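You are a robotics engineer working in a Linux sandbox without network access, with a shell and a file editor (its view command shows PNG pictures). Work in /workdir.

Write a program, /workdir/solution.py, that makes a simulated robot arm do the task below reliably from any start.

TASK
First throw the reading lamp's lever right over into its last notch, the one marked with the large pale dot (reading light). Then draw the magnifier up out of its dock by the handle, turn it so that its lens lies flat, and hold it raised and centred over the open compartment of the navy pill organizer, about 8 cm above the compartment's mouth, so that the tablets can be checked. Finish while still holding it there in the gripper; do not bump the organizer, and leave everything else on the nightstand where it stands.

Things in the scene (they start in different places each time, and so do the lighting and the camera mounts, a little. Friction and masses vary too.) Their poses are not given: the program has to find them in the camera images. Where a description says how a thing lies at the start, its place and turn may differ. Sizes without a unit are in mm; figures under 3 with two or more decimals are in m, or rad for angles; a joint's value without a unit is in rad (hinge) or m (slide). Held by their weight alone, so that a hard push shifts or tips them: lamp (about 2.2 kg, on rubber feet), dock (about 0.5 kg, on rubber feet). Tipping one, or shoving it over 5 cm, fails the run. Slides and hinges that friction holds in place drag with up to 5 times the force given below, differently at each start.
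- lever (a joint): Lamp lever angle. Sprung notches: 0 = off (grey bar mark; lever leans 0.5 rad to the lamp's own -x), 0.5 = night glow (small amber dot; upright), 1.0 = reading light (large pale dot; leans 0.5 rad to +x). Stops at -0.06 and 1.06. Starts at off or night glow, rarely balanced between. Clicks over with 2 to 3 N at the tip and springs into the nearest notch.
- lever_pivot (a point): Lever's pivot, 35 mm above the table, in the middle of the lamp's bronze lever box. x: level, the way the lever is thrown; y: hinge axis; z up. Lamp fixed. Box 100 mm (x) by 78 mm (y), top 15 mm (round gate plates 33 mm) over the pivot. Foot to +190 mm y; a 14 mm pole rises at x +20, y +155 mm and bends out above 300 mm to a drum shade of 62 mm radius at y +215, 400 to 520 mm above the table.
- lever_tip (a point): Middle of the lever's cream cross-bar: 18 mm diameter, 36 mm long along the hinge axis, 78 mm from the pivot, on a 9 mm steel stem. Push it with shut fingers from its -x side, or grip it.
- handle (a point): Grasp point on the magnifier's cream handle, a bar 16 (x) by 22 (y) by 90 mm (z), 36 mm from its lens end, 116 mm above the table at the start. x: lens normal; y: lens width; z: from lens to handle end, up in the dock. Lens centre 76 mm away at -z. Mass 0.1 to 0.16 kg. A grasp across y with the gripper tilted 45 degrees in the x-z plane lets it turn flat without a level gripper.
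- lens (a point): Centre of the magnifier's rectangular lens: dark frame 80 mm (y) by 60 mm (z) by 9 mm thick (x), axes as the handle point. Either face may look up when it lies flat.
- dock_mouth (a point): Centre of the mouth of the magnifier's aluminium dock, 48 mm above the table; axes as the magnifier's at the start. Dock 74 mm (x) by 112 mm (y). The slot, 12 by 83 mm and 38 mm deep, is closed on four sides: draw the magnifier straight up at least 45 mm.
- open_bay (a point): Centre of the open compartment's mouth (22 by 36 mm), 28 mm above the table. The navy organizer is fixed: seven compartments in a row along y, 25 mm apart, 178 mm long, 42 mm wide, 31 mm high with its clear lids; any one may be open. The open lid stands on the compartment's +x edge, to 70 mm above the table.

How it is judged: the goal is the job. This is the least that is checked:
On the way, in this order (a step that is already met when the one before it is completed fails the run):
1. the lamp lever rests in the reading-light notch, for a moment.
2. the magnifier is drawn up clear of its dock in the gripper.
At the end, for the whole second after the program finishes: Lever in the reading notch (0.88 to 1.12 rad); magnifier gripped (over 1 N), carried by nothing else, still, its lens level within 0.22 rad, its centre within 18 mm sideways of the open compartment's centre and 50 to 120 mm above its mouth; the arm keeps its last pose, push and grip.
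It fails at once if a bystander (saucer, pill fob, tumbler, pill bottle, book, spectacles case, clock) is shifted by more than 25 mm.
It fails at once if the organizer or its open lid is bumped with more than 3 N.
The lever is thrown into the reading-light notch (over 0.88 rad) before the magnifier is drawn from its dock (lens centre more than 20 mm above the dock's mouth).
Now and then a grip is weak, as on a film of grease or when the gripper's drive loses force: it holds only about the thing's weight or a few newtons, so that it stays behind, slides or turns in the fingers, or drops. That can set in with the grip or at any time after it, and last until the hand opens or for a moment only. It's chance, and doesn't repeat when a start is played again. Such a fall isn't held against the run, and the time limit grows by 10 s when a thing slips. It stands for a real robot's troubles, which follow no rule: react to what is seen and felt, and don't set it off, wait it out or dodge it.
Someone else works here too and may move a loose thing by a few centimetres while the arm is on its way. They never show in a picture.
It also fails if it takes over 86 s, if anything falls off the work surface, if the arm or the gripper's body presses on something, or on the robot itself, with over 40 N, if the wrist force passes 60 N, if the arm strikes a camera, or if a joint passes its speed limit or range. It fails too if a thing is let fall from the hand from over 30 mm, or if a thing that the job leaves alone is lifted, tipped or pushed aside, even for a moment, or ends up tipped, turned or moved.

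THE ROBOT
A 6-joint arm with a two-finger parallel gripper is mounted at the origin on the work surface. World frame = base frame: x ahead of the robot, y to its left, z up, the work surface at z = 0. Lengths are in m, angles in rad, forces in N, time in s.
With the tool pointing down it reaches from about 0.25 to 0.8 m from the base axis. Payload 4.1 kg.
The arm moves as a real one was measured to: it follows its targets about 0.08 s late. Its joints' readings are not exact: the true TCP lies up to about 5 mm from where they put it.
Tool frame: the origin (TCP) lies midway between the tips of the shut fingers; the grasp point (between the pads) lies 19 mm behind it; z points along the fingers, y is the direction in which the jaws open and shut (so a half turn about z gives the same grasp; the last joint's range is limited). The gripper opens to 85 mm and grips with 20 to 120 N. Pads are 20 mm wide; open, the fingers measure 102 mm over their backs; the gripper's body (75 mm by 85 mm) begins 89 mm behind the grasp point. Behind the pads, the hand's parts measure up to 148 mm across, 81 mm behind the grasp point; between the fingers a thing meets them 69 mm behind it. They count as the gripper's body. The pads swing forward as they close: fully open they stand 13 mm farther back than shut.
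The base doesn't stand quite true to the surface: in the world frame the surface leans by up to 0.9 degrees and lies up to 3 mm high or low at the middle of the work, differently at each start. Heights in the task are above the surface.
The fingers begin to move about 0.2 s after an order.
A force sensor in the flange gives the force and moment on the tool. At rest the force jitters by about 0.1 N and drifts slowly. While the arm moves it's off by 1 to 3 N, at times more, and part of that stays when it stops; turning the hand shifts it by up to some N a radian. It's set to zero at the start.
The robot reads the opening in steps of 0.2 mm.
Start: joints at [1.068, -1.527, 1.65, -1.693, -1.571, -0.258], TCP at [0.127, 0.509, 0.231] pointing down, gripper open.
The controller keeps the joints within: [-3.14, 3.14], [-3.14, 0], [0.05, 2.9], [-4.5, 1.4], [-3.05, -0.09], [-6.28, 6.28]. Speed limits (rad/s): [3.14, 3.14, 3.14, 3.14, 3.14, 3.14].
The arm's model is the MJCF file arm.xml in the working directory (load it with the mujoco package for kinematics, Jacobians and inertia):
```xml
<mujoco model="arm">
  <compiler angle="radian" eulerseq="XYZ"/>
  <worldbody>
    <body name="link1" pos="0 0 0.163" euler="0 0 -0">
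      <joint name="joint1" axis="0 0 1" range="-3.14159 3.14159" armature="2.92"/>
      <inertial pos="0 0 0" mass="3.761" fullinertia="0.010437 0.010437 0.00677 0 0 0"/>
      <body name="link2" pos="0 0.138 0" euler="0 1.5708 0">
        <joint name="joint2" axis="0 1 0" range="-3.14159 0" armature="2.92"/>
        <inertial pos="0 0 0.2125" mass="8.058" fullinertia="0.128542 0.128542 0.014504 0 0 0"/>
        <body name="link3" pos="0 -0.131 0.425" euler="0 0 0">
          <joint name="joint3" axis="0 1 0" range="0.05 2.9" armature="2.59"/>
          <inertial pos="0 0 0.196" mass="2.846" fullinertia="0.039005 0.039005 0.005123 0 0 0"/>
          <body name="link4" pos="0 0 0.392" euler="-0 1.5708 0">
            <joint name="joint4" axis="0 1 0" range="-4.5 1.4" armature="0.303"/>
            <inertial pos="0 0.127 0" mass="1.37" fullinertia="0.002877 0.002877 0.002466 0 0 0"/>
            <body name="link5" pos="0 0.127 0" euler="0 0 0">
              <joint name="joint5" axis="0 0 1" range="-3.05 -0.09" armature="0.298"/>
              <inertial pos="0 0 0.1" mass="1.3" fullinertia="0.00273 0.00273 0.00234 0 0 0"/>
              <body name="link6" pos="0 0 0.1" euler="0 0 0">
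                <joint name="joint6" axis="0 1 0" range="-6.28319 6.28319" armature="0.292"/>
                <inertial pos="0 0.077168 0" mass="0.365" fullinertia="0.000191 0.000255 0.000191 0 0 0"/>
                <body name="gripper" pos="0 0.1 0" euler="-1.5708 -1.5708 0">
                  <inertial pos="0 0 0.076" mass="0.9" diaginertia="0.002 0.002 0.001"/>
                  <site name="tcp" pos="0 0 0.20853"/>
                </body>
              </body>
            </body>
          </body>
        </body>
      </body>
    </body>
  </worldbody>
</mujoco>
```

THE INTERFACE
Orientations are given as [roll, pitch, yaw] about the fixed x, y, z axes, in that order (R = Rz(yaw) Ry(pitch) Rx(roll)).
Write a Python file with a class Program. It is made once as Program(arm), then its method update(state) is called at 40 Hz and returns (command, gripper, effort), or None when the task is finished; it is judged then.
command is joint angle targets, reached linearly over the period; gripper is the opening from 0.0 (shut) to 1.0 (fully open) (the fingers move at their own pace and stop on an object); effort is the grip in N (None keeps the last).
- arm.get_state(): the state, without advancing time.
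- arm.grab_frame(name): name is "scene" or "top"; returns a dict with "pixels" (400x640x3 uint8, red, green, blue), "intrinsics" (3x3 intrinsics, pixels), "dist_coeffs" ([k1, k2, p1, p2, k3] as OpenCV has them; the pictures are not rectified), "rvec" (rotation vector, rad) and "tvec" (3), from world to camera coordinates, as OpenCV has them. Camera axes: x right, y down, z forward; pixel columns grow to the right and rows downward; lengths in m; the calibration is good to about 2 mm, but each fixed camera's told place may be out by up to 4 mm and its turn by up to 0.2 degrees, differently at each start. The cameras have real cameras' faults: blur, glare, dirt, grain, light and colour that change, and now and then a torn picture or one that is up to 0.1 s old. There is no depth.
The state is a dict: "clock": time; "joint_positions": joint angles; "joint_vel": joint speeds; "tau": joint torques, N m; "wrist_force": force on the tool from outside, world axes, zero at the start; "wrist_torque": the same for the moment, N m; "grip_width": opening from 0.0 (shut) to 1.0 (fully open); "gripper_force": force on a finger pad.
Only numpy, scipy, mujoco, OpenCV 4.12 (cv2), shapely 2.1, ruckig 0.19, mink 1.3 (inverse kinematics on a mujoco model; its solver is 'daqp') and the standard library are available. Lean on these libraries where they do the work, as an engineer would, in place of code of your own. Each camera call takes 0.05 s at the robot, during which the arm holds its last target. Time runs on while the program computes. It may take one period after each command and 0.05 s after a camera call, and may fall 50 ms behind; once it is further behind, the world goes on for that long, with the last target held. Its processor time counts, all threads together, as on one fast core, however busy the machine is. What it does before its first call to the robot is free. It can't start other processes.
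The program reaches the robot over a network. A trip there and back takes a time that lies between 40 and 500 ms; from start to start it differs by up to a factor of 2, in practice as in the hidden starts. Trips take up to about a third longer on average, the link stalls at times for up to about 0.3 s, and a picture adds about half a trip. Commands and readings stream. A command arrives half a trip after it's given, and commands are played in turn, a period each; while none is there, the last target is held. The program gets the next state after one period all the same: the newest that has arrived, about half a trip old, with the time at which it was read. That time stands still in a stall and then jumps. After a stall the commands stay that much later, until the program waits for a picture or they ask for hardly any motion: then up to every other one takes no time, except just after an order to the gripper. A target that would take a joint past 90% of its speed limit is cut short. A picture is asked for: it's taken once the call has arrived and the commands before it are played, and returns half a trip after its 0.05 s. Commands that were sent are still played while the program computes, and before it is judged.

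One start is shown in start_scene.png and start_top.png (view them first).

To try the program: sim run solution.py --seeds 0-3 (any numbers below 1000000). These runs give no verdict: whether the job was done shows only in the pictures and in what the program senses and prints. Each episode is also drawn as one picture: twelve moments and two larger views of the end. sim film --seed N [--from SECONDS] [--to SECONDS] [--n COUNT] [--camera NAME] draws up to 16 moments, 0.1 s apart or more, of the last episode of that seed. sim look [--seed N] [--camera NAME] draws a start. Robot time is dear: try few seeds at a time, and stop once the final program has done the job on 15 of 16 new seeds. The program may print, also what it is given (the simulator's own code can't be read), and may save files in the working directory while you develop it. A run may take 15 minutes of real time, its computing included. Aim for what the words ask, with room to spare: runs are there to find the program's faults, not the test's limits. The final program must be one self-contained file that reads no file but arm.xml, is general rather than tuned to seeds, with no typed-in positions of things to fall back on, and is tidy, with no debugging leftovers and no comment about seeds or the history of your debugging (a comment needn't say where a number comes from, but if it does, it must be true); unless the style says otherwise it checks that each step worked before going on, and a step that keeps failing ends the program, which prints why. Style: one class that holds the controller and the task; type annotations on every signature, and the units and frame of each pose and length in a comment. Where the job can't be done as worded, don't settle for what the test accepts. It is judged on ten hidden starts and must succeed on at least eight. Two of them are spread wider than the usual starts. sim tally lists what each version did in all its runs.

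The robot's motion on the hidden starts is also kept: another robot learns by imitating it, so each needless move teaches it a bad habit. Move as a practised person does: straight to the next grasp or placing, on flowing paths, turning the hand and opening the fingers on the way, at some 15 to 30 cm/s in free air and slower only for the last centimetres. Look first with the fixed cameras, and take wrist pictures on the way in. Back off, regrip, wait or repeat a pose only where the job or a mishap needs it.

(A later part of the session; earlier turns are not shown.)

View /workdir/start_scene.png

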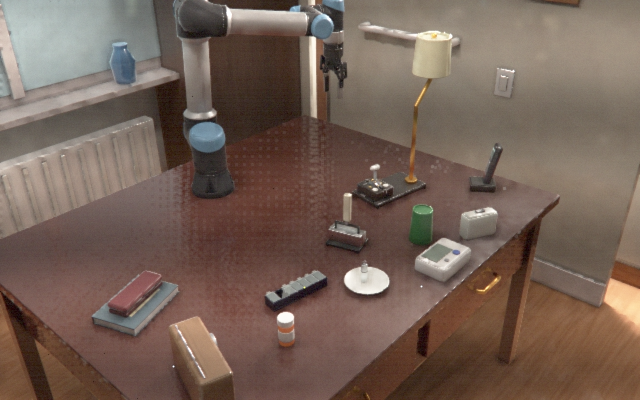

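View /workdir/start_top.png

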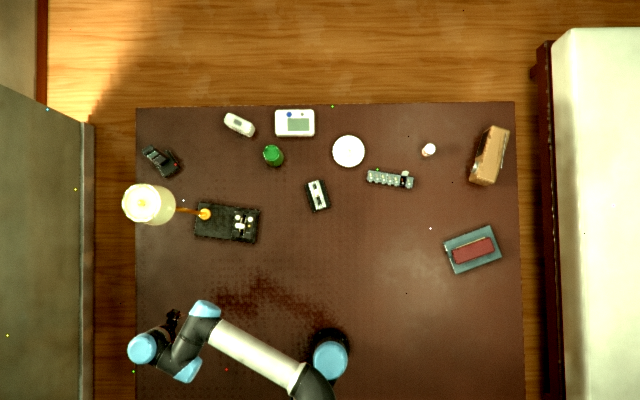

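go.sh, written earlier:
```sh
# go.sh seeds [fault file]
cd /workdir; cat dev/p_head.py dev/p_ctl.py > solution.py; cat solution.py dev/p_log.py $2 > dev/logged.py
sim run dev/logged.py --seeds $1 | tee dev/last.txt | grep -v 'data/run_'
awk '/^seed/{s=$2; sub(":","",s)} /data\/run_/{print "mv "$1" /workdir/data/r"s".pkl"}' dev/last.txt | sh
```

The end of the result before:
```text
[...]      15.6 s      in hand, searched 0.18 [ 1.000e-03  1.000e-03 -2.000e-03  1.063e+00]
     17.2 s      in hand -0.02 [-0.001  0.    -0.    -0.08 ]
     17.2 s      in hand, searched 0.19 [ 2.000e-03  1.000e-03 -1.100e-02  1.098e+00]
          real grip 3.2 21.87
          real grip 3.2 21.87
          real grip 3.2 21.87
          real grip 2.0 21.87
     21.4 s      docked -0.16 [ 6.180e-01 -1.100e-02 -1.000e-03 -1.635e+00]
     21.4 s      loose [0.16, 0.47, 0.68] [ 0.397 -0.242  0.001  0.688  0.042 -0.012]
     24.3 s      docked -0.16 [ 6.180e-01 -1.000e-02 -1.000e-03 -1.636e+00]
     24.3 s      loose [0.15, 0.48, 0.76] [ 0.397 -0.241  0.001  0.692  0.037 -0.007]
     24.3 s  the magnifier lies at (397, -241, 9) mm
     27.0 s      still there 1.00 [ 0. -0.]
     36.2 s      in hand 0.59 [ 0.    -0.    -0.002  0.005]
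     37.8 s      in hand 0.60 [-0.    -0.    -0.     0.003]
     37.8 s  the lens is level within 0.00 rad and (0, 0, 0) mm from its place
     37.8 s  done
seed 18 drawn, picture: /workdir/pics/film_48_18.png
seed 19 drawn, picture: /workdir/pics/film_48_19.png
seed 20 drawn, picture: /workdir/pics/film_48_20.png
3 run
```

```bash
cd /workdir/dev; sed -i "s/views=\[dict(x) for x in v\]/views=[dict(x,image=x['image'].astype(np.uint8)) for x in v]/; s/first=self.first_views if len(self.shots)==1 else None,//" p_log.py; rm -f ../data/run_*; sed -i "s/im=v\['image'\].copy()/im=v['image'].astype(np.float32)/; s/rows.append(np.hstack((\[row\[0\]\*0\]\*5+row)\[-5:\]))/row+=[row[0]*0]*10; rows+=[np.hstack(row[:5]),np.hstack(row[5:10])]/; s/-(37,30)/-(37,22)/" ih.py; python ih.py 18 19; cd ..; sim film --seed 18 --from 17.7 --to 22 --n 8
```

View /workdir/pics/z.png

```text
picture: /workdir/pics/part_2_18.png
```

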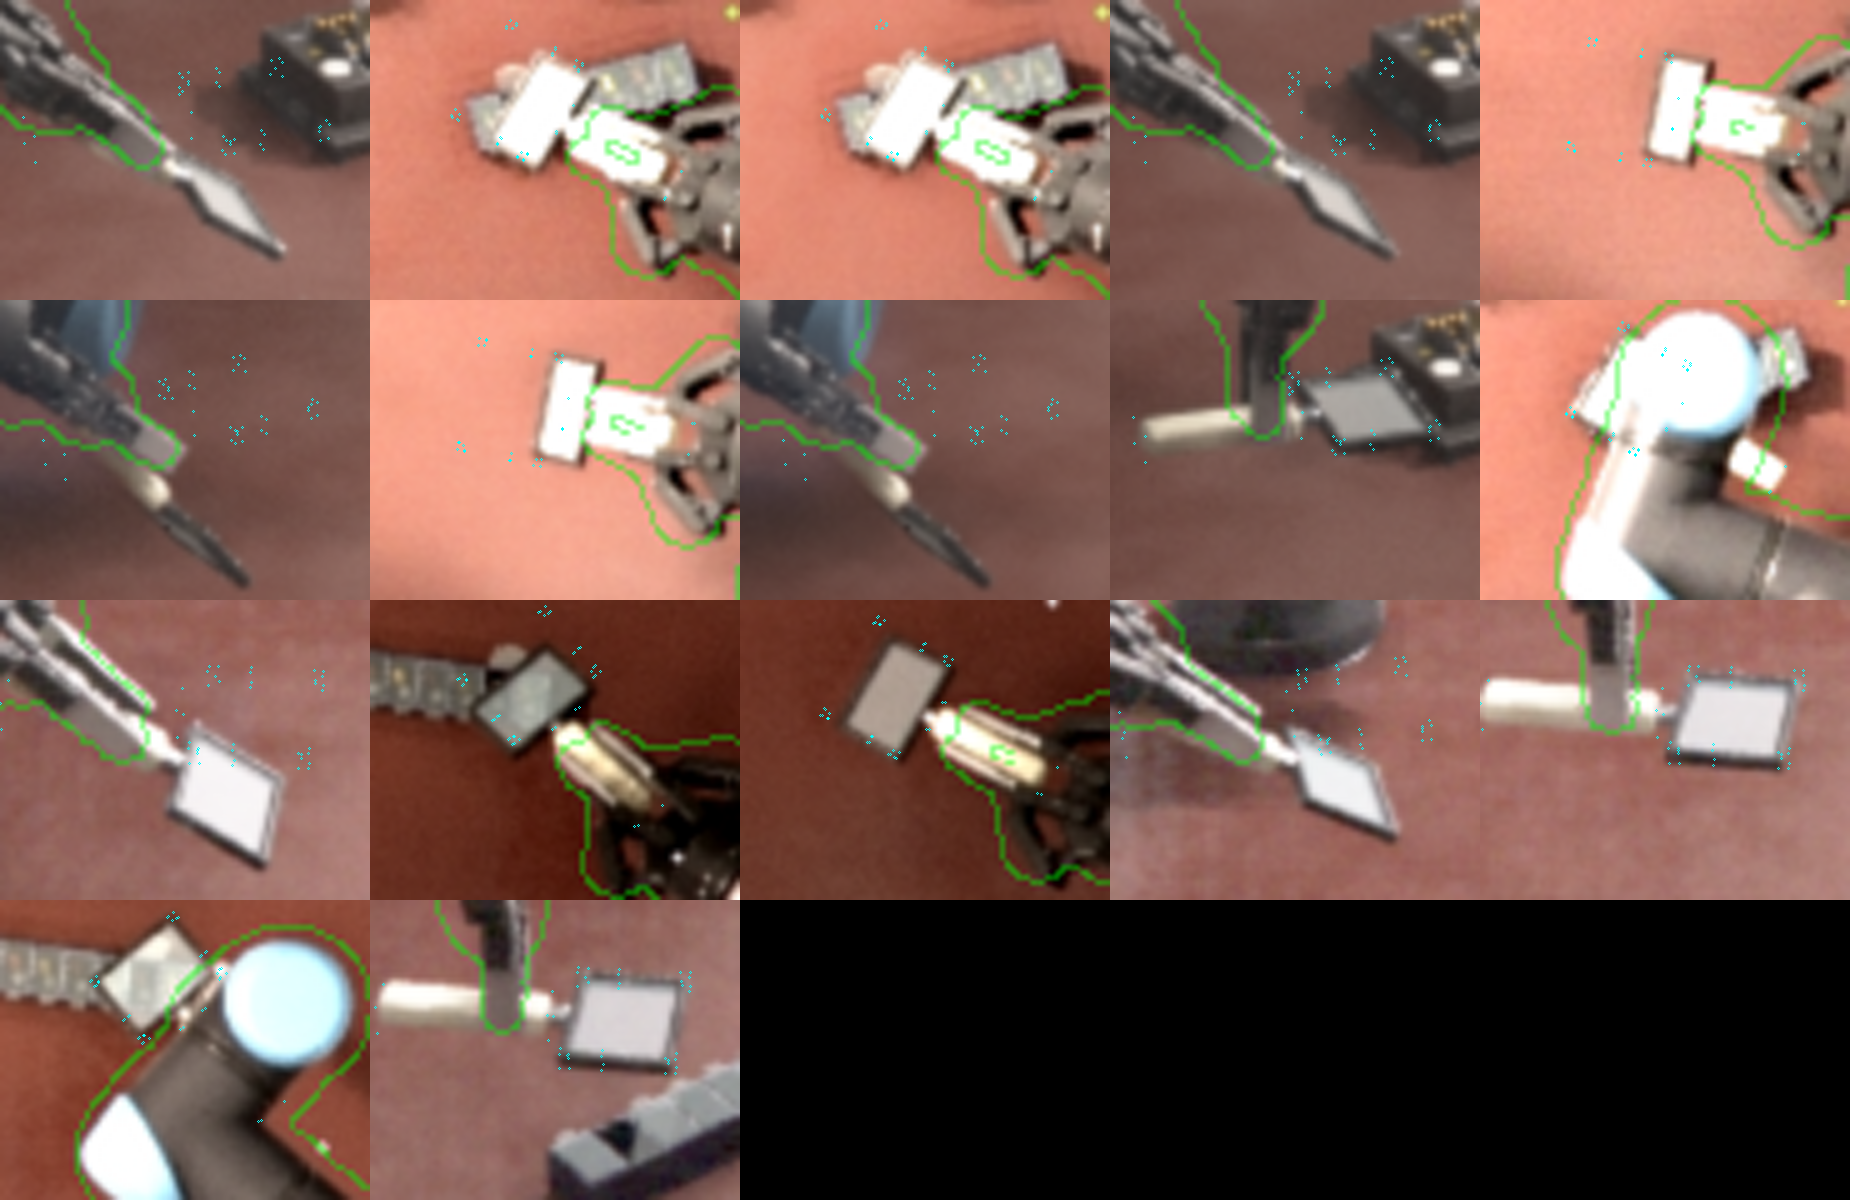

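```bash
cd /workdir/dev; python - <<'E'
from ed import F
h=F('p_head.py')
h.rep('''patches: list[Patch]) -> float:
    """Correlation (-1 to 1) between the fine detail of the patches and of the visible pixels."""''','''patches: list[Patch], blur: float = 0.0) -> float:
    """Correlation (-1 to 1) between the fine detail of the patches and of the visible pixels.

    A `blur` (pixels) makes it forgive a rough guess.
    """''')
h.rep('''        for part, blur, pair in zip((0.7, 0.3), (2.5, 5), zip(features(model), features(view["image"][window]))):
            drawn, seen = ((each - cv2.GaussianBlur(each, (0, 0), blur))[keep] for each in pair)
''','''        for part, wide, pair in zip((0.7, 0.3), (2.5, 5), zip(features(model), features(view["image"][window]))):
            drawn, seen = ((cv2.GaussianBlur(each, (0, 0), blur + 0.1) - cv2.GaussianBlur(each, (0, 0), wide + 2 * blur))[keep]
                           for each in pair)
''')
h.save()
c=F('p_ctl.py')
c.span("            if len(views) == 2 and score < 0.5:","                self.debug(f\"in hand, searched",'''            if len(views) == 2 and score < 0.42:
                turns = -np.sign(expected[2, 0]) * np.radians(np.arange(-16, 105, 8))
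                guesses = [np.array([x, 0, z, turn]) for turn in turns
                           for x in (-0.009, 0, 0.009) for z in np.arange(-0.048, 0.013, 0.012)]
                guesses.sort(key=lambda guess: -likeness(views, shape(guess), 1.5))
                other = max((refined(guess) for guess in guesses[:4]), key=lambda result: result[0])
''')
c.rep("(0.005, 0.004, 0.015, 0.3)","(0.007, 0.004, 0.015, 0.3)")
c.save()
E
cat p_head.py p_ctl.py > sol.py; cp ../arm.xml .; cat > t5.py <<'E'
from common import *
import sys,time
from sol import *
P=Program(None)
for s in sys.argv[1:]:
    d=pickle.load(open(f'/workdir/data/r{s}.pkl','rb'))
    for sh in d['shots']:
        if sh['held'] is None or len(sh['views'])<2: continue
        V=[dict(v,image=v['image'].astype(np.float32)) for v in sh['views']]
        P.state=sh['state']; P.held=sh['held']; P.look=lambda *a:V; t=time.time(); print(s,P.see_in_hand(),round(time.time()-t,2))
E
OMP_NUM_THREADS=1 python t5.py 18 19 6 11
```

View /workdir/pics/part_2_18.png

```text
 13.5 s      in hand 0.11 [-0.001 -0.001  0.005  0.014]
 13.5 s      in hand, searched 0.25 [ 0.002 -0.003  0.011  0.509]
 13.5 s      in hand 0.11 [-0.001 -0.001  0.005  0.014]
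 13.5 s      in hand, searched 0.25 [ 0.002 -0.003  0.011  0.509]
18 0.5093143343297514 2.3
 15.9 s      in hand -0.02 [-0.    -0.001 -0.007 -0.126]
 15.9 s      in hand, searched 0.26 [-0.011  0.    -0.049  1.517]
 15.9 s      in hand -0.02 [-0.    -0.001 -0.007 -0.126]
 15.9 s      in hand, searched 0.26 [-0.011  0.    -0.049  1.517]
18 1.5165094984496645 2.46
 17.7 s      in hand -0.03 [-0.001 -0.001 -0.007 -0.123]
 17.7 s      in hand, searched 0.26 [-0.01  -0.    -0.049  1.525]
 17.7 s      in hand -0.03 [-0.001 -0.001 -0.007 -0.123]
 17.7 s      in hand, searched 0.26 [-0.01  -0.    -0.049  1.525]
18 1.5250251196521893 2.38
 34.9 s      in hand 0.69 [-0.     0.     0.    -0.003]
18 0.002882153932557352 0.02
 13.4 s      in hand 0.31 [-0.002  0.003  0.005 -0.122]
 13.4 s      in hand, searched 0.59 [-0.013  0.001  0.     0.469]
19 0.46873876992417113 1.29
 30.9 s      in hand 0.69 [ 0.001 -0.001  0.    -0.006]
19 0.005993322944956532 0.05
 11.6 s      in hand 0.43 [ 0.001  0.     0.007 -0.021]
6 0.02053555725052286 0.14
 13.6 s      in hand 0.37 [-0.    -0.     0.    -0.005]
 13.6 s      in hand, searched 0.44 [-0.011 -0.001  0.002 -0.128]
6 0.12806866314324153 1.23
 17.5 s      in hand 0.39 [ 0.001  0.001  0.    -0.046]
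 17.5 s      in hand, searched 0.42 [ 0.003  0.001  0.001 -0.071]
11 0.0455131057731557 0.98
```

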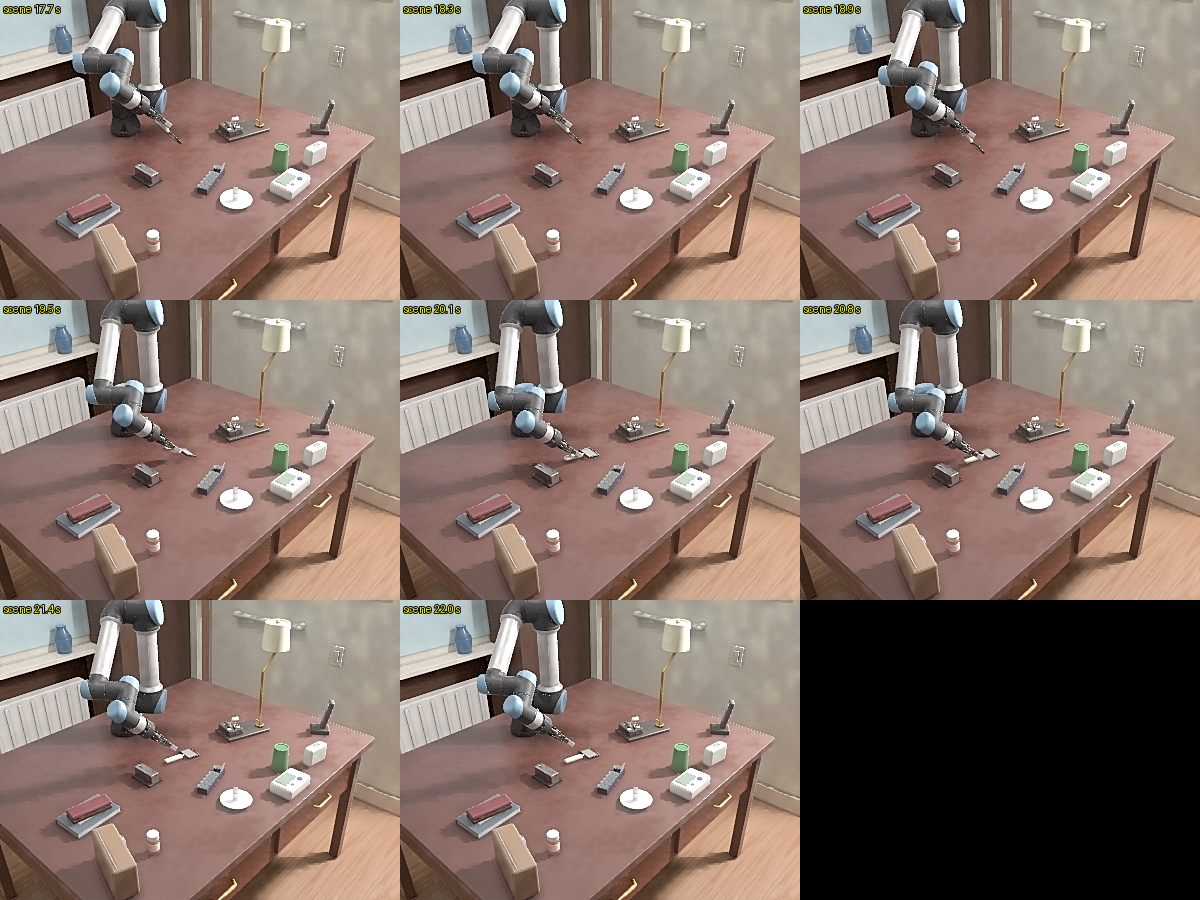

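```bash
cd /workdir/dev; cat > t6.py <<'E'
from common import *
import sys,time
from sol import *
P=Program(None); rows=[]
for s,idx in (('18',(0,1)),('19',(0,)),('6',(1,))):
    d=pickle.load(open(f'/workdir/data/r{s}.pkl','rb'))
    S=[sh for sh in d['shots'] if sh['held'] is not None and len(sh['views'])==2]
    for i in idx:
        sh=S[i]; V=[dict(v,image=v['image'].astype(np.float32)) for v in sh['views']]
        E=P.forward(sh['state']['joint_positions'])@sh['held']
        shape=lambda p: placed(MAGNIFIER,E@pose(rotvec=(0,p[3],0))@pose(p[:3]))
        sg=np.sign(E[2,0])
        G=[np.array([x,0,z,-sg*t]) for t in np.arange(-.3,1.3,.1) for x in np.arange(-.024,.025,.006) for z in np.arange(-.03,.02,.008)]
        sc=[likeness(V,shape(g),1.) for g in G]; o=np.argsort(sc)[::-1][:4]; R=[]
        for k in o:
            p,c=fit(V,shape,G[k],(.002,.002,.002,.03),(.007,.004,.015,.3),.4); R.append((likeness(c,shape(p)),p,c)); print(s,sg,G[k],round(sc[k],2),p,[round(likeness([v],shape(p)),2) for v in c])
        _,p,c=max(R,key=lambda r:r[0]); row=[]
        for v in c:
            Q=outlines(v,shape(p)); a,b=window_round(v,Q); a=(a+b)//2-(32,26); b=a+(64,52)
            row+=[v['image'][a[1]:b[1],a[0]:b[0]]*(.6+.4*v['clear'][a[1]:b[1],a[0]:b[0],None]),render_nominal(Q,a,b)[...,:3]]
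        rows.append(cv2.resize(np.hstack(row),None,fx=6,fy=6,interpolation=cv2.INTER_CUBIC))
save('z',np.vstack(rows))
E
OMP_NUM_THREADS=1 python t6.py
```

View /workdir/pics/z.png

```text
18 -1.0 [0.006 0.    0.018 0.5  ] 0.37 [ 0.0069 -0.0023  0.0169  0.5428] [0.52, 0.09]
18 -1.0 [0.006 0.    0.018 0.6  ] 0.37 [ 0.0077 -0.003   0.0166  0.6287] [0.52, 0.08]
18 -1.0 [ 0.024  0.     0.01  -0.3  ] 0.36 [ 0.0224 -0.0001  0.0031 -0.4239] [0.53, 0.23]
18 -1.0 [0.006 0.    0.018 0.4  ] 0.36 [ 0.0071 -0.0027  0.0171  0.4741] [0.53, 0.08]
18 -1.0 [-0.012  0.     0.018  0.7  ] 0.34 [-0.0086  0.0025  0.0174  0.7884] [0.71, -0.0]
18 -1.0 [-0.024  0.    -0.014  0.9  ] 0.33 [-0.0255  0.0019 -0.0152  0.8939] [0.65, -0.02]
18 -1.0 [-0.024  0.     0.01   0.7  ] 0.32 [-0.0222  0.0025  0.0087  0.7456] [0.61, -0.04]
18 -1.0 [-0.018  0.     0.018  0.7  ] 0.32 [-0.016   0.0032  0.0177  0.715 ] [0.58, -0.0]
19 1.0 [-0.024  0.     0.002  0.3  ] 0.55 [-0.0213  0.0006 -0.0012  0.3942] [0.8, 0.3]
19 1.0 [-0.018  0.     0.002  0.3  ] 0.55 [-0.0166  0.0008 -0.0012  0.4407] [0.82, 0.35]
19 1.0 [-0.012  0.     0.002  0.3  ] 0.51 [-0.0136  0.0008 -0.0011  0.4685] [0.82, 0.38]
19 1.0 [-0.012  0.     0.01   0.3  ] 0.48 [-0.0139  0.0008 -0.0003  0.4662] [0.81, 0.39]
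6 -1.0 [-0.006  0.     0.002 -0.2  ] 0.61 [-0.005  -0.0005  0.0011 -0.0979] [0.69, 0.22]
6 -1.0 [-0.012  0.     0.002 -0.2  ] 0.6 [-0.013  -0.0007  0.0025 -0.1319] [0.69, 0.11]
6 -1.0 [-0.006  0.     0.002 -0.1  ] 0.59 [-0.0062 -0.0008  0.0015 -0.0763] [0.69, 0.17]
6 -1.0 [0.024 0.    0.002 0.3  ] 0.58 [ 0.0239 -0.0004  0.0032  0.3056] [0.72, 0.26]
```

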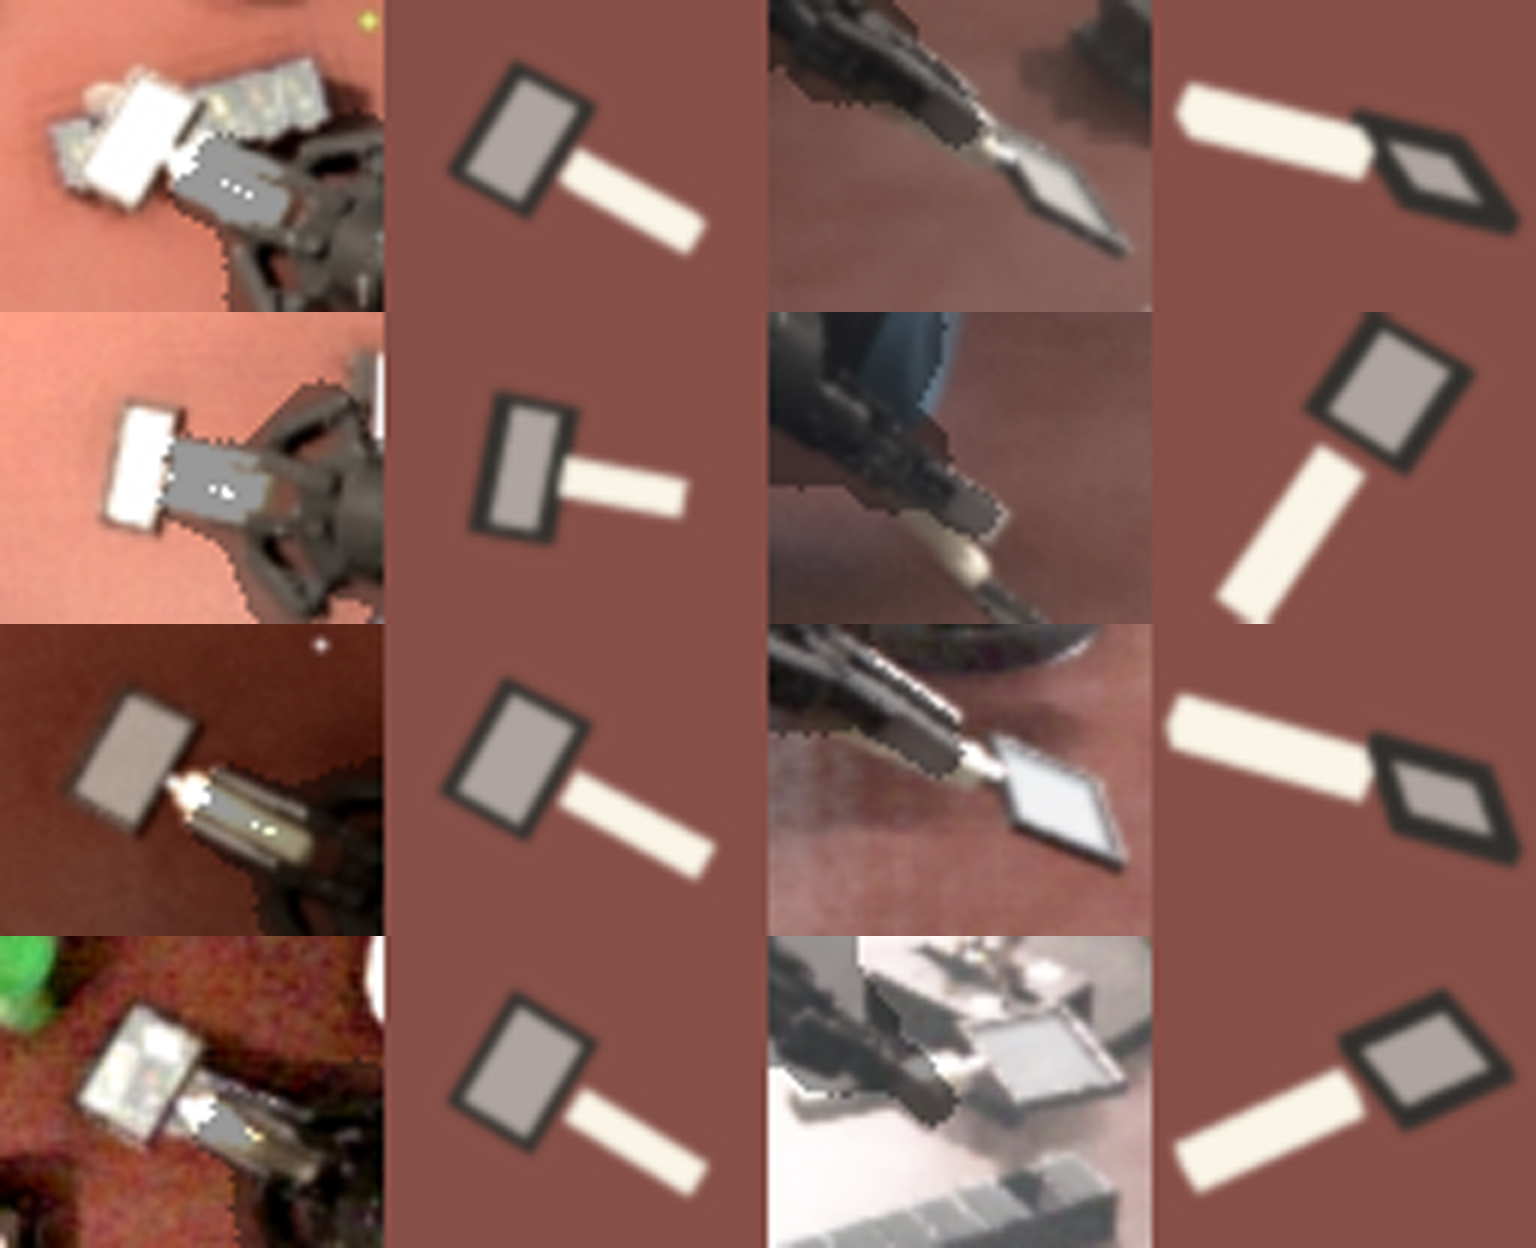

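```bash
cd /workdir/dev; cat > cal2.py <<'E'
from common import *
from sol import *
P=Program(None); R=[]
def mk(t,hy,z0,z1,b):
    return box("frame",(-t,t),(-hy,hy),(z0,z1))+box("glass",(-t,t),(-hy+b,hy-b),(z0+b,z1-b))[:2]+box("steel",(-4,4),(-5,5),(-46,-36))+HANDLE
for s in (7,8,9,10,13,14,15,17,19):
    d=pickle.load(open(f'/workdir/data/r{s}.pkl','rb')); sh=d['shots'][-1]
    V=[dict(v,image=v['image'].astype(np.float32)) for v in sh['views']]; E=P.forward(sh['state']['joint_positions'])@sh['held']
    shape=lambda p: placed(mk(p[4],p[5],-106,p[6],p[7]),E@pose(rotvec=(0,p[3],0))@pose(p[:3]))
    p=np.array([0,0,0,0,4,40,-46,3.])
    for _ in range(2): p,c=fit(V,shape,p,(.002,.002,.002,.03,1,1,1,1),(.004,.004,.015,.05,5,5,5,5),.4)
    print(s,p.round(3),[round(likeness([v],shape(p)),2) for v in c]); R.append(p)
print(np.median(R,0))
E
OMP_NUM_THREADS=1 python cal2.py
```

```text
7 [ -0.002   0.001   0.002   0.01    2.801  38.115 -47.748   5.412] [0.61, 0.72]
8 [ -0.001  -0.      0.001  -0.003   2.791  38.096 -47.542   4.732] [0.76, 0.64]
9 [ -0.      0.001   0.002  -0.016   2.575  38.537 -47.022   4.733] [0.59, 0.53]
10 [ -0.002   0.003   0.001   0.002   2.926  38.03  -48.22    4.947] [0.82, 0.67]
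13 [  0.001  -0.003  -0.001   0.01    2.527  37.119 -48.72    4.861] [0.8, 0.73]
14 [  0.001  -0.003   0.002  -0.028   2.815  38.764 -47.512   5.36 ] [0.77, 0.7]
15 [ -0.001  -0.      0.001  -0.05    2.591  39.485 -47.658   6.339] [0.79, 0.72]
Traceback (most recent call last):
  File "/workdir/dev/cal2.py", line 8, in <module>
    V=[dict(v,image=v['image'].astype(np.float32)) for v in sh['views']]; E=P.forward(sh['state']['joint_positions'])@sh['held']
                                                                            ~~~~~~~~~~~~~~~~~~~~~~~~~~~~~~~~~~~~~~~~~^~~~~~~~~~~
ValueError: matmul: Input operand 1 does not have enough dimensions (has 0, gufunc core with signature (n?,k),(k,m?)->(n?,m?) requires 1)
```

```bash
cd /workdir/dev; python - <<'E'
from ed import F
h=F('p_head.py')
h.span("RIM_OUT_OF_DOCK =","def on_table",'''MAGNIFIER = (box("frame", (-3, 3), (-38.5, 38.5), (-105, -47)) + box("glass", (-3, 3), (-33.5, 33.5), (-100, -52))[:2]
             + box("steel", (-4, 4), (-5, 5), (-47, -36)) + HANDLE)
FULL_DOCK = (DOCK + box("frame", (-4.5, 4.5), (-40, -35), (48, 70)) + box("frame", (-4.5, 4.5), (35, 40), (48, 70))
             + box("frame", (-4.5, 4.5), (-40, 40), (65, 70)) + placed(HANDLE, pose(HANDLE_HEIGHT * UP)))


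''')
h.rep('"glass": (175, 165, 160)','"glass": (190, 185, 180)')
h.save()
c=F('p_ctl.py')
c.rep("turns = -np.sign(expected[2, 0])","turns = np.sign(expected[2, 0])")
c.rep("(0, -np.sign((self.tcp @ seated)[2, 0])","(0, np.sign((self.tcp @ seated)[2, 0])")
c.rep("np.arange(-16, 105, 8)","np.arange(0, 105, 8)")
c.rep("(0.007, 0.004, 0.015, 0.3)","(0.005, 0.004, 0.015, 0.3)")
c.rep("other[0] > score + 0.06","other[0] > score + 0.1")
c.save()
E
cat p_head.py p_ctl.py > sol.py; OMP_NUM_THREADS=1 python t5.py 18 19 6 11 8 9 12
```

```text
 13.5 s      in hand 0.15 [-0.    -0.     0.002 -0.014]
 13.5 s      in hand, searched 0.66 [ 0.003 -0.001 -0.002 -0.759]
18 0.7592637194716616 0.86
 15.9 s      in hand -0.14 [-0.    -0.001  0.    -0.162]
 15.9 s      in hand, searched 0.66 [ 0.011  0.002  0.001 -0.966]
18 0.9664229589117277 0.79
 17.7 s      in hand -0.13 [ 0.   -0.   -0.   -0.19]
 17.7 s      in hand, searched 0.65 [ 0.01   0.001 -0.009 -1.032]
18 1.0315667760490717 0.86
 34.9 s      in hand 0.73 [ 0.001 -0.     0.001 -0.024]
18 0.023507647303691162 0.06
 13.4 s      in hand 0.33 [-0.     0.003  0.004 -0.082]
 13.4 s      in hand, searched 0.78 [-0.009  0.    -0.001  0.592]
19 0.5918832200187358 1.22
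 30.9 s      in hand 0.74 [ 0.001 -0.001  0.    -0.02 ]
19 0.02004984321921276 0.04
 11.6 s      in hand 0.47 [ 0.002  0.     0.008 -0.039]
6 0.03859552995138567 0.11
 13.6 s      in hand 0.44 [ 0.    -0.     0.001 -0.02 ]
6 0.019769099712973106 0.04
 17.5 s      in hand 0.48 [ 0.002  0.001 -0.    -0.075]
11 0.07504581912750936 0.08
 12.0 s      in hand 0.66 [-0.003 -0.003  0.003  0.021]
8 0.02073931671206266 0.09
 13.9 s      in hand 0.71 [-0. -0. -0. -0.]
8 0.0004178260253033516 0.02
 13.2 s      in hand 0.57 [-0.     0.001  0.002 -0.019]
9 0.01850507704728844 0.04
 12.3 s      in hand 0.31 [ 0.003  0.001  0.002 -0.036]
 12.3 s      in hand, searched 0.68 [ 0.009  0.002  0.006 -0.058]
12 0.058031597260770215 1.22
 14.5 s      in hand 0.71 [ 0.002 -0.     0.001 -0.04 ]
12 0.040469205995502376 0.06
```

```bash
cd /workdir/dev; python - <<'E'
from ed import F
c=F('p_ctl.py')
c.rep('''            score, slip = refined(np.zeros(4))
''','''            close = [np.array([x, 0, z, 0]) for x in (-0.006, 0, 0.006) for z in (-0.005, 0, 0.005)]
            score, slip = refined(max(close, key=lambda guess: likeness(views, shape(guess), 0.7)))
''')
c.rep("score < 0.42:","score < 0.52:")
c.rep("np.linalg.norm(slip[:3]) > 0.01)","np.linalg.norm(slip[:3]) > 0.013)")
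c.save()
E
cd ..; for a in "21 1.0" "22 1.5" "23 2.2" "24 3.3"; do set -- $a; (cat dev/x_slip.py; echo "AT=$2; DUR=0.5; W=27") > dev/x1.py;  sh dev/go.sh $1 dev/x1.py | grep -v 'costs\|lever \[\|follow\|real grip'; done
```

```text
seed 21: ran (28.37 s, 1.68 s of it while the program computed)
  peaks (forces smoothed over 0.04 s; joint_speed as a share of its limit): {'wrist_N': 10.14, 'joint_speed': 0.52}
  printed:
      0.5 s      margins [1.67 1.86 1.46 5.05] [-0.0001  0.      0.0004  0.0013]
      0.5 s  lamp at (498, 433) mm with its lever at 0.0 rad, dock at (494, -130) mm, open compartment at (488, 87) mm
      6.9 s      felt True
      6.9 s  the lever is in the reading notch
     10.3 s  the magnifier has slipped or caught on something
     11.4 s      docked -0.13 [ 4.930e-01 -1.300e-01  1.000e-03 -1.201e+00]
     11.4 s      loose [0.1, 0.46, 0.74] [ 0.392 -0.06   0.002 -0.535 -0.039 -0.011]
     13.6 s      docked -0.14 [ 4.930e-01 -1.300e-01  1.000e-03 -1.194e+00]
     13.6 s      loose [0.15, 0.45, 0.75] [ 0.391 -0.061  0.002 -0.541 -0.03  -0.01 ]
     13.6 s  the magnifier lies at (391, -61, 10) mm
     15.8 s      still there 1.00 [ 0. -0.]
     25.4 s      in hand 0.63 [-0.004  0.     0.    -0.016]
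     26.9 s      in hand 0.74 [ 0.001 -0.002 -0.001  0.006]
     26.9 s  the lens is level within 0.01 rad and (-1, 2, -1) mm from its place
     26.9 s  done
seed 21 drawn, picture: /workdir/pics/film_49_21.png
1 run
seed 22: ran (48.8 s, 6.67 s of it while the program computed)
  peaks (forces smoothed over 0.04 s; joint_speed as a share of its limit): {'wrist_N': 5.49, 'joint_speed': 0.42}
  printed:
      0.4 s      margins [1.53 1.54 1.   4.78] [-0.0003 -0.0001 -0.      0.0041]
      0.4 s  lamp at (479, 341) mm with its lever at 0.25 rad, dock at (435, -284) mm, open compartment at (539, 8) mm
      7.5 s      felt True
      7.5 s  the lever is in the reading notch
     11.4 s      in hand 0.13 [0.006 0.    0.004 0.107]
     11.7 s      in hand 0.13 [0.006 0.    0.007 0.116]
     11.7 s      in hand, searched 0.16 [-0.009  0.    -0.035  1.257]
     13.3 s      in hand 0.08 [ 0.006  0.001 -0.004  0.088]
     13.3 s      in hand, searched 0.18 [ 0.01   0.    -0.002  1.117]
     13.3 s  the magnifier is not held as it should be
     15.4 s      docked -0.07 [ 4.340e-01 -2.830e-01  1.000e-03  1.408e+00]
     15.4 s      loose [0.19, 0.36, 0.65] [ 0.433 -0.104  0.016 -1.584  0.034 -0.231]
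     15.4 s  the magnifier lies at (433, -102, 24) mm
     17.2 s      still there 1.00 [ 0. -0.]
     20.0 s  the fingers missed the handle
     23.0 s      docked -0.06 [ 4.340e-01 -2.840e-01  1.000e-03  1.415e+00]
     23.0 s      loose [0.18, 0.28, 0.43] [ 0.435 -0.102  0.023 -1.56  -0.029 -0.295]
     25.1 s      docked -0.06 [ 4.34e-01 -2.84e-01  1.00e-03  1.41e+00]
     25.1 s      loose [0.09, 0.34, 0.58] [ 0.433 -0.104  0.021 -1.591  0.023 -0.257]
     25.1 s  the magnifier lies at (433, -102, 29) mm
     27.2 s      still there 1.00 [ 0. -0.]
     30.0 s  the fingers missed the handle
     33.0 s      docked -0.05 [ 4.340e-01 -2.840e-01  1.000e-03  1.414e+00]
     33.0 s      loose [0.09, 0.28, 0.39] [ 4.320e-01 -1.040e-01  1.000e-03 -1.598e+00 -2.000e-03 -4.900e-02]
     35.1 s      docked -0.05 [ 4.34e-01 -2.84e-01  1.00e-03  1.41e+00]
     35.1 s      loose [0.09, 0.35, 0.49] [ 0.431 -0.098  0.014 -1.581 -0.079  0.269]
     35.1 s  the magnifier lies at (431, -100, 21) mm
     37.2 s      still there 0.98 [ 0. -0.]
     40.1 s  the fingers missed the handle
     43.0 s      docked -0.05 [ 4.340e-01 -2.840e-01  1.000e-03  1.415e+00]
     43.0 s      loose [0.09, 0.12, 0.11] [ 0.466 -0.014  0.03   3.039 -0.07  -0.025]
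     45.2 s      docked -0.05 [ 4.340e-01 -2.840e-01  1.000e-03  1.411e+00]
     45.2 s      loose [0.09, 0.35, 0.64] [ 0.431 -0.104  0.018 -1.605 -0.016 -0.24 ]
     45.2 s  the magnifier lies at (431, -102, 26) mm
     47.4 s      still there 0.99 [ 0. -0.]
     47.4 s  giving up: the magnifier cannot be held over the compartment
seed 22 drawn, picture: /workdir/pics/film_50_22.png
1 run
seed 23: ran (39.62 s, 2.57 s of it while the program computed)
  peaks (forces smoothed over 0.04 s; joint_speed as a share of its limit): {'wrist_N': 6.98, 'joint_speed': 0.41}; upsets: ['lamp was moved 27 mm at 2.2 s']
  printed:
      0.5 s      margins [1.52 1.56 1.3  5.04] [ 0.0005 -0.      0.0007  0.0026]
      0.5 s  lamp at (521, 403) mm with its lever at 0.5 rad, dock at (628, -200) mm, open compartment at (565, -6) mm
      3.5 s  the lamp stands 27 mm from where it was
      3.5 s      0.44 [5.416e-01 4.213e-01 1.000e-04 1.449e-01]
      8.4 s      felt True
      8.4 s  the lever is in the reading notch
     12.3 s      in hand 0.60 [ 0.006 -0.     0.007 -0.015]
     13.3 s  the magnifier is not held as it should be
     15.3 s      docked -0.02 [ 0.628 -0.199  0.002 -1.358]
     15.3 s      loose [0.15, 0.17, 0.74] [ 0.446 -0.066  0.023  2.294 -0.033 -0.229]
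     15.3 s  the magnifier lies at (447, -68, 31) mm
     17.4 s      still there 1.00 [ 0. -0.]
     20.2 s  the fingers missed the handle
     23.3 s      docked -0.03 [ 0.628 -0.199  0.002 -1.351]
     23.3 s      loose [0.07, 0.09, 0.1] [ 0.696  0.06   0.024 -1.907 -0.191 -0.239]
     25.3 s      docked -0.03 [ 0.628 -0.199  0.002 -1.352]
     25.3 s      loose [0.09, 0.1, 0.85] [ 4.450e-01 -6.800e-02  2.000e-03  2.299e+00 -1.000e-03 -2.200e-02]
     25.3 s  the magnifier lies at (445, -68, 10) mm
     27.5 s      still there 1.00 [ 0. -0.]
     36.5 s      in hand 0.73 [ 0.     0.    -0.006 -0.006]
     38.1 s      in hand 0.75 [0.003 0.    0.004 0.009]
     38.1 s  the lens is level within 0.01 rad and (-3, 2, -2) mm from its place
     38.1 s  done
seed 23 drawn, picture: /workdir/pics/film_51_23.png
1 run
seed 24: ran (37.27 s, 3.37 s of it while the program computed)
  peaks (forces smoothed over 0.04 s; joint_speed as a share of its limit): {'wrist_N': 18.6, 'joint_speed': 0.5}; upsets: ['lamp was moved 35 mm at 2.9 s']
  printed:
      0.6 s      margins [1.74 1.89 1.43 4.35] [-0.0002  0.0008 -0.0011  0.0004]
      0.6 s  lamp at (601, 383) mm with its lever at 0.5 rad, dock at (484, -58) mm, open compartment at (533, -287) mm
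      4.3 s  the lamp stands 36 mm from where it was
      4.3 s      0.58 [0.5688 0.3679 0.002  0.4141]
      7.7 s      felt True
      7.7 s  the lever is in the reading notch
     12.5 s      in hand 0.56 [ 0.01  -0.001  0.003  0.029]
     14.2 s      in hand 0.09 [-0.006  0.001  0.001  0.146]
     14.2 s      in hand, searched 0.17 [-0.009  0.    -0.019 -1.068]
     16.3 s      in hand 0.03 [ 0.006 -0.    -0.     0.008]
     16.3 s      in hand, searched 0.16 [-0.009  0.    -0.02  -1.078]
     16.3 s  the magnifier is not held as it should be
     19.2 s      docked 0.03 [ 0.484 -0.06  -0.003 -1.397]
     19.2 s      loose [0.16, 0.15, 0.32] [ 0.49  -0.045  0.026 -0.08  -0.02  -0.214]
     22.1 s      docked 0.08 [ 0.484 -0.06  -0.003 -1.406]
     22.1 s      loose [0.16, 0.41, 0.79] [ 0.444 -0.178 -0.005 -0.27  -0.018 -0.036]
     22.1 s  the magnifier lies at (444, -178, 3) mm
     24.5 s      still there 1.00 [ 0. -0.]
     34.0 s      in hand 0.70 [-0.    -0.001  0.006 -0.017]
     35.7 s      in hand 0.75 [ 0.002 -0.004 -0.    -0.012]
     35.7 s  the lens is level within 0.01 rad and (-3, 2, -3) mm from its place
     35.7 s  done
seed 24 drawn, picture: /workdir/pics/film_52_24.png
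1 run
```

```bash
cd /workdir/dev; cat > ls.py <<'E'
from common import *
from p_head import *
import sys
rows=[]
for s,x,y in (('22',.433,-.07),('23',.445,-.05),('24',.444,-.17)):
    d=pickle.load(open(f'/workdir/data/r{s}.pkl','rb')); row=[]
    for sh in [h for h in d['shots'] if h['held'] is None and len(h['views'])==2 and h['state']['clock']>10][:3]:
        for v in sh['views']:
            o=project(v,np.array([[x,y,0.01]]))[0].astype(int)-(37,30); im=v['image'].astype(np.float32)
            row.append(cv2.resize(im[o[1]:o[1]+60,o[0]:o[0]+74],None,fx=4,fy=4,interpolation=cv2.INTER_CUBIC))
    rows.append(np.hstack((row+[row[0]*0]*6)[:6]))
save('z',np.vstack(rows))
E
python ls.py
```

View /workdir/pics/z.png

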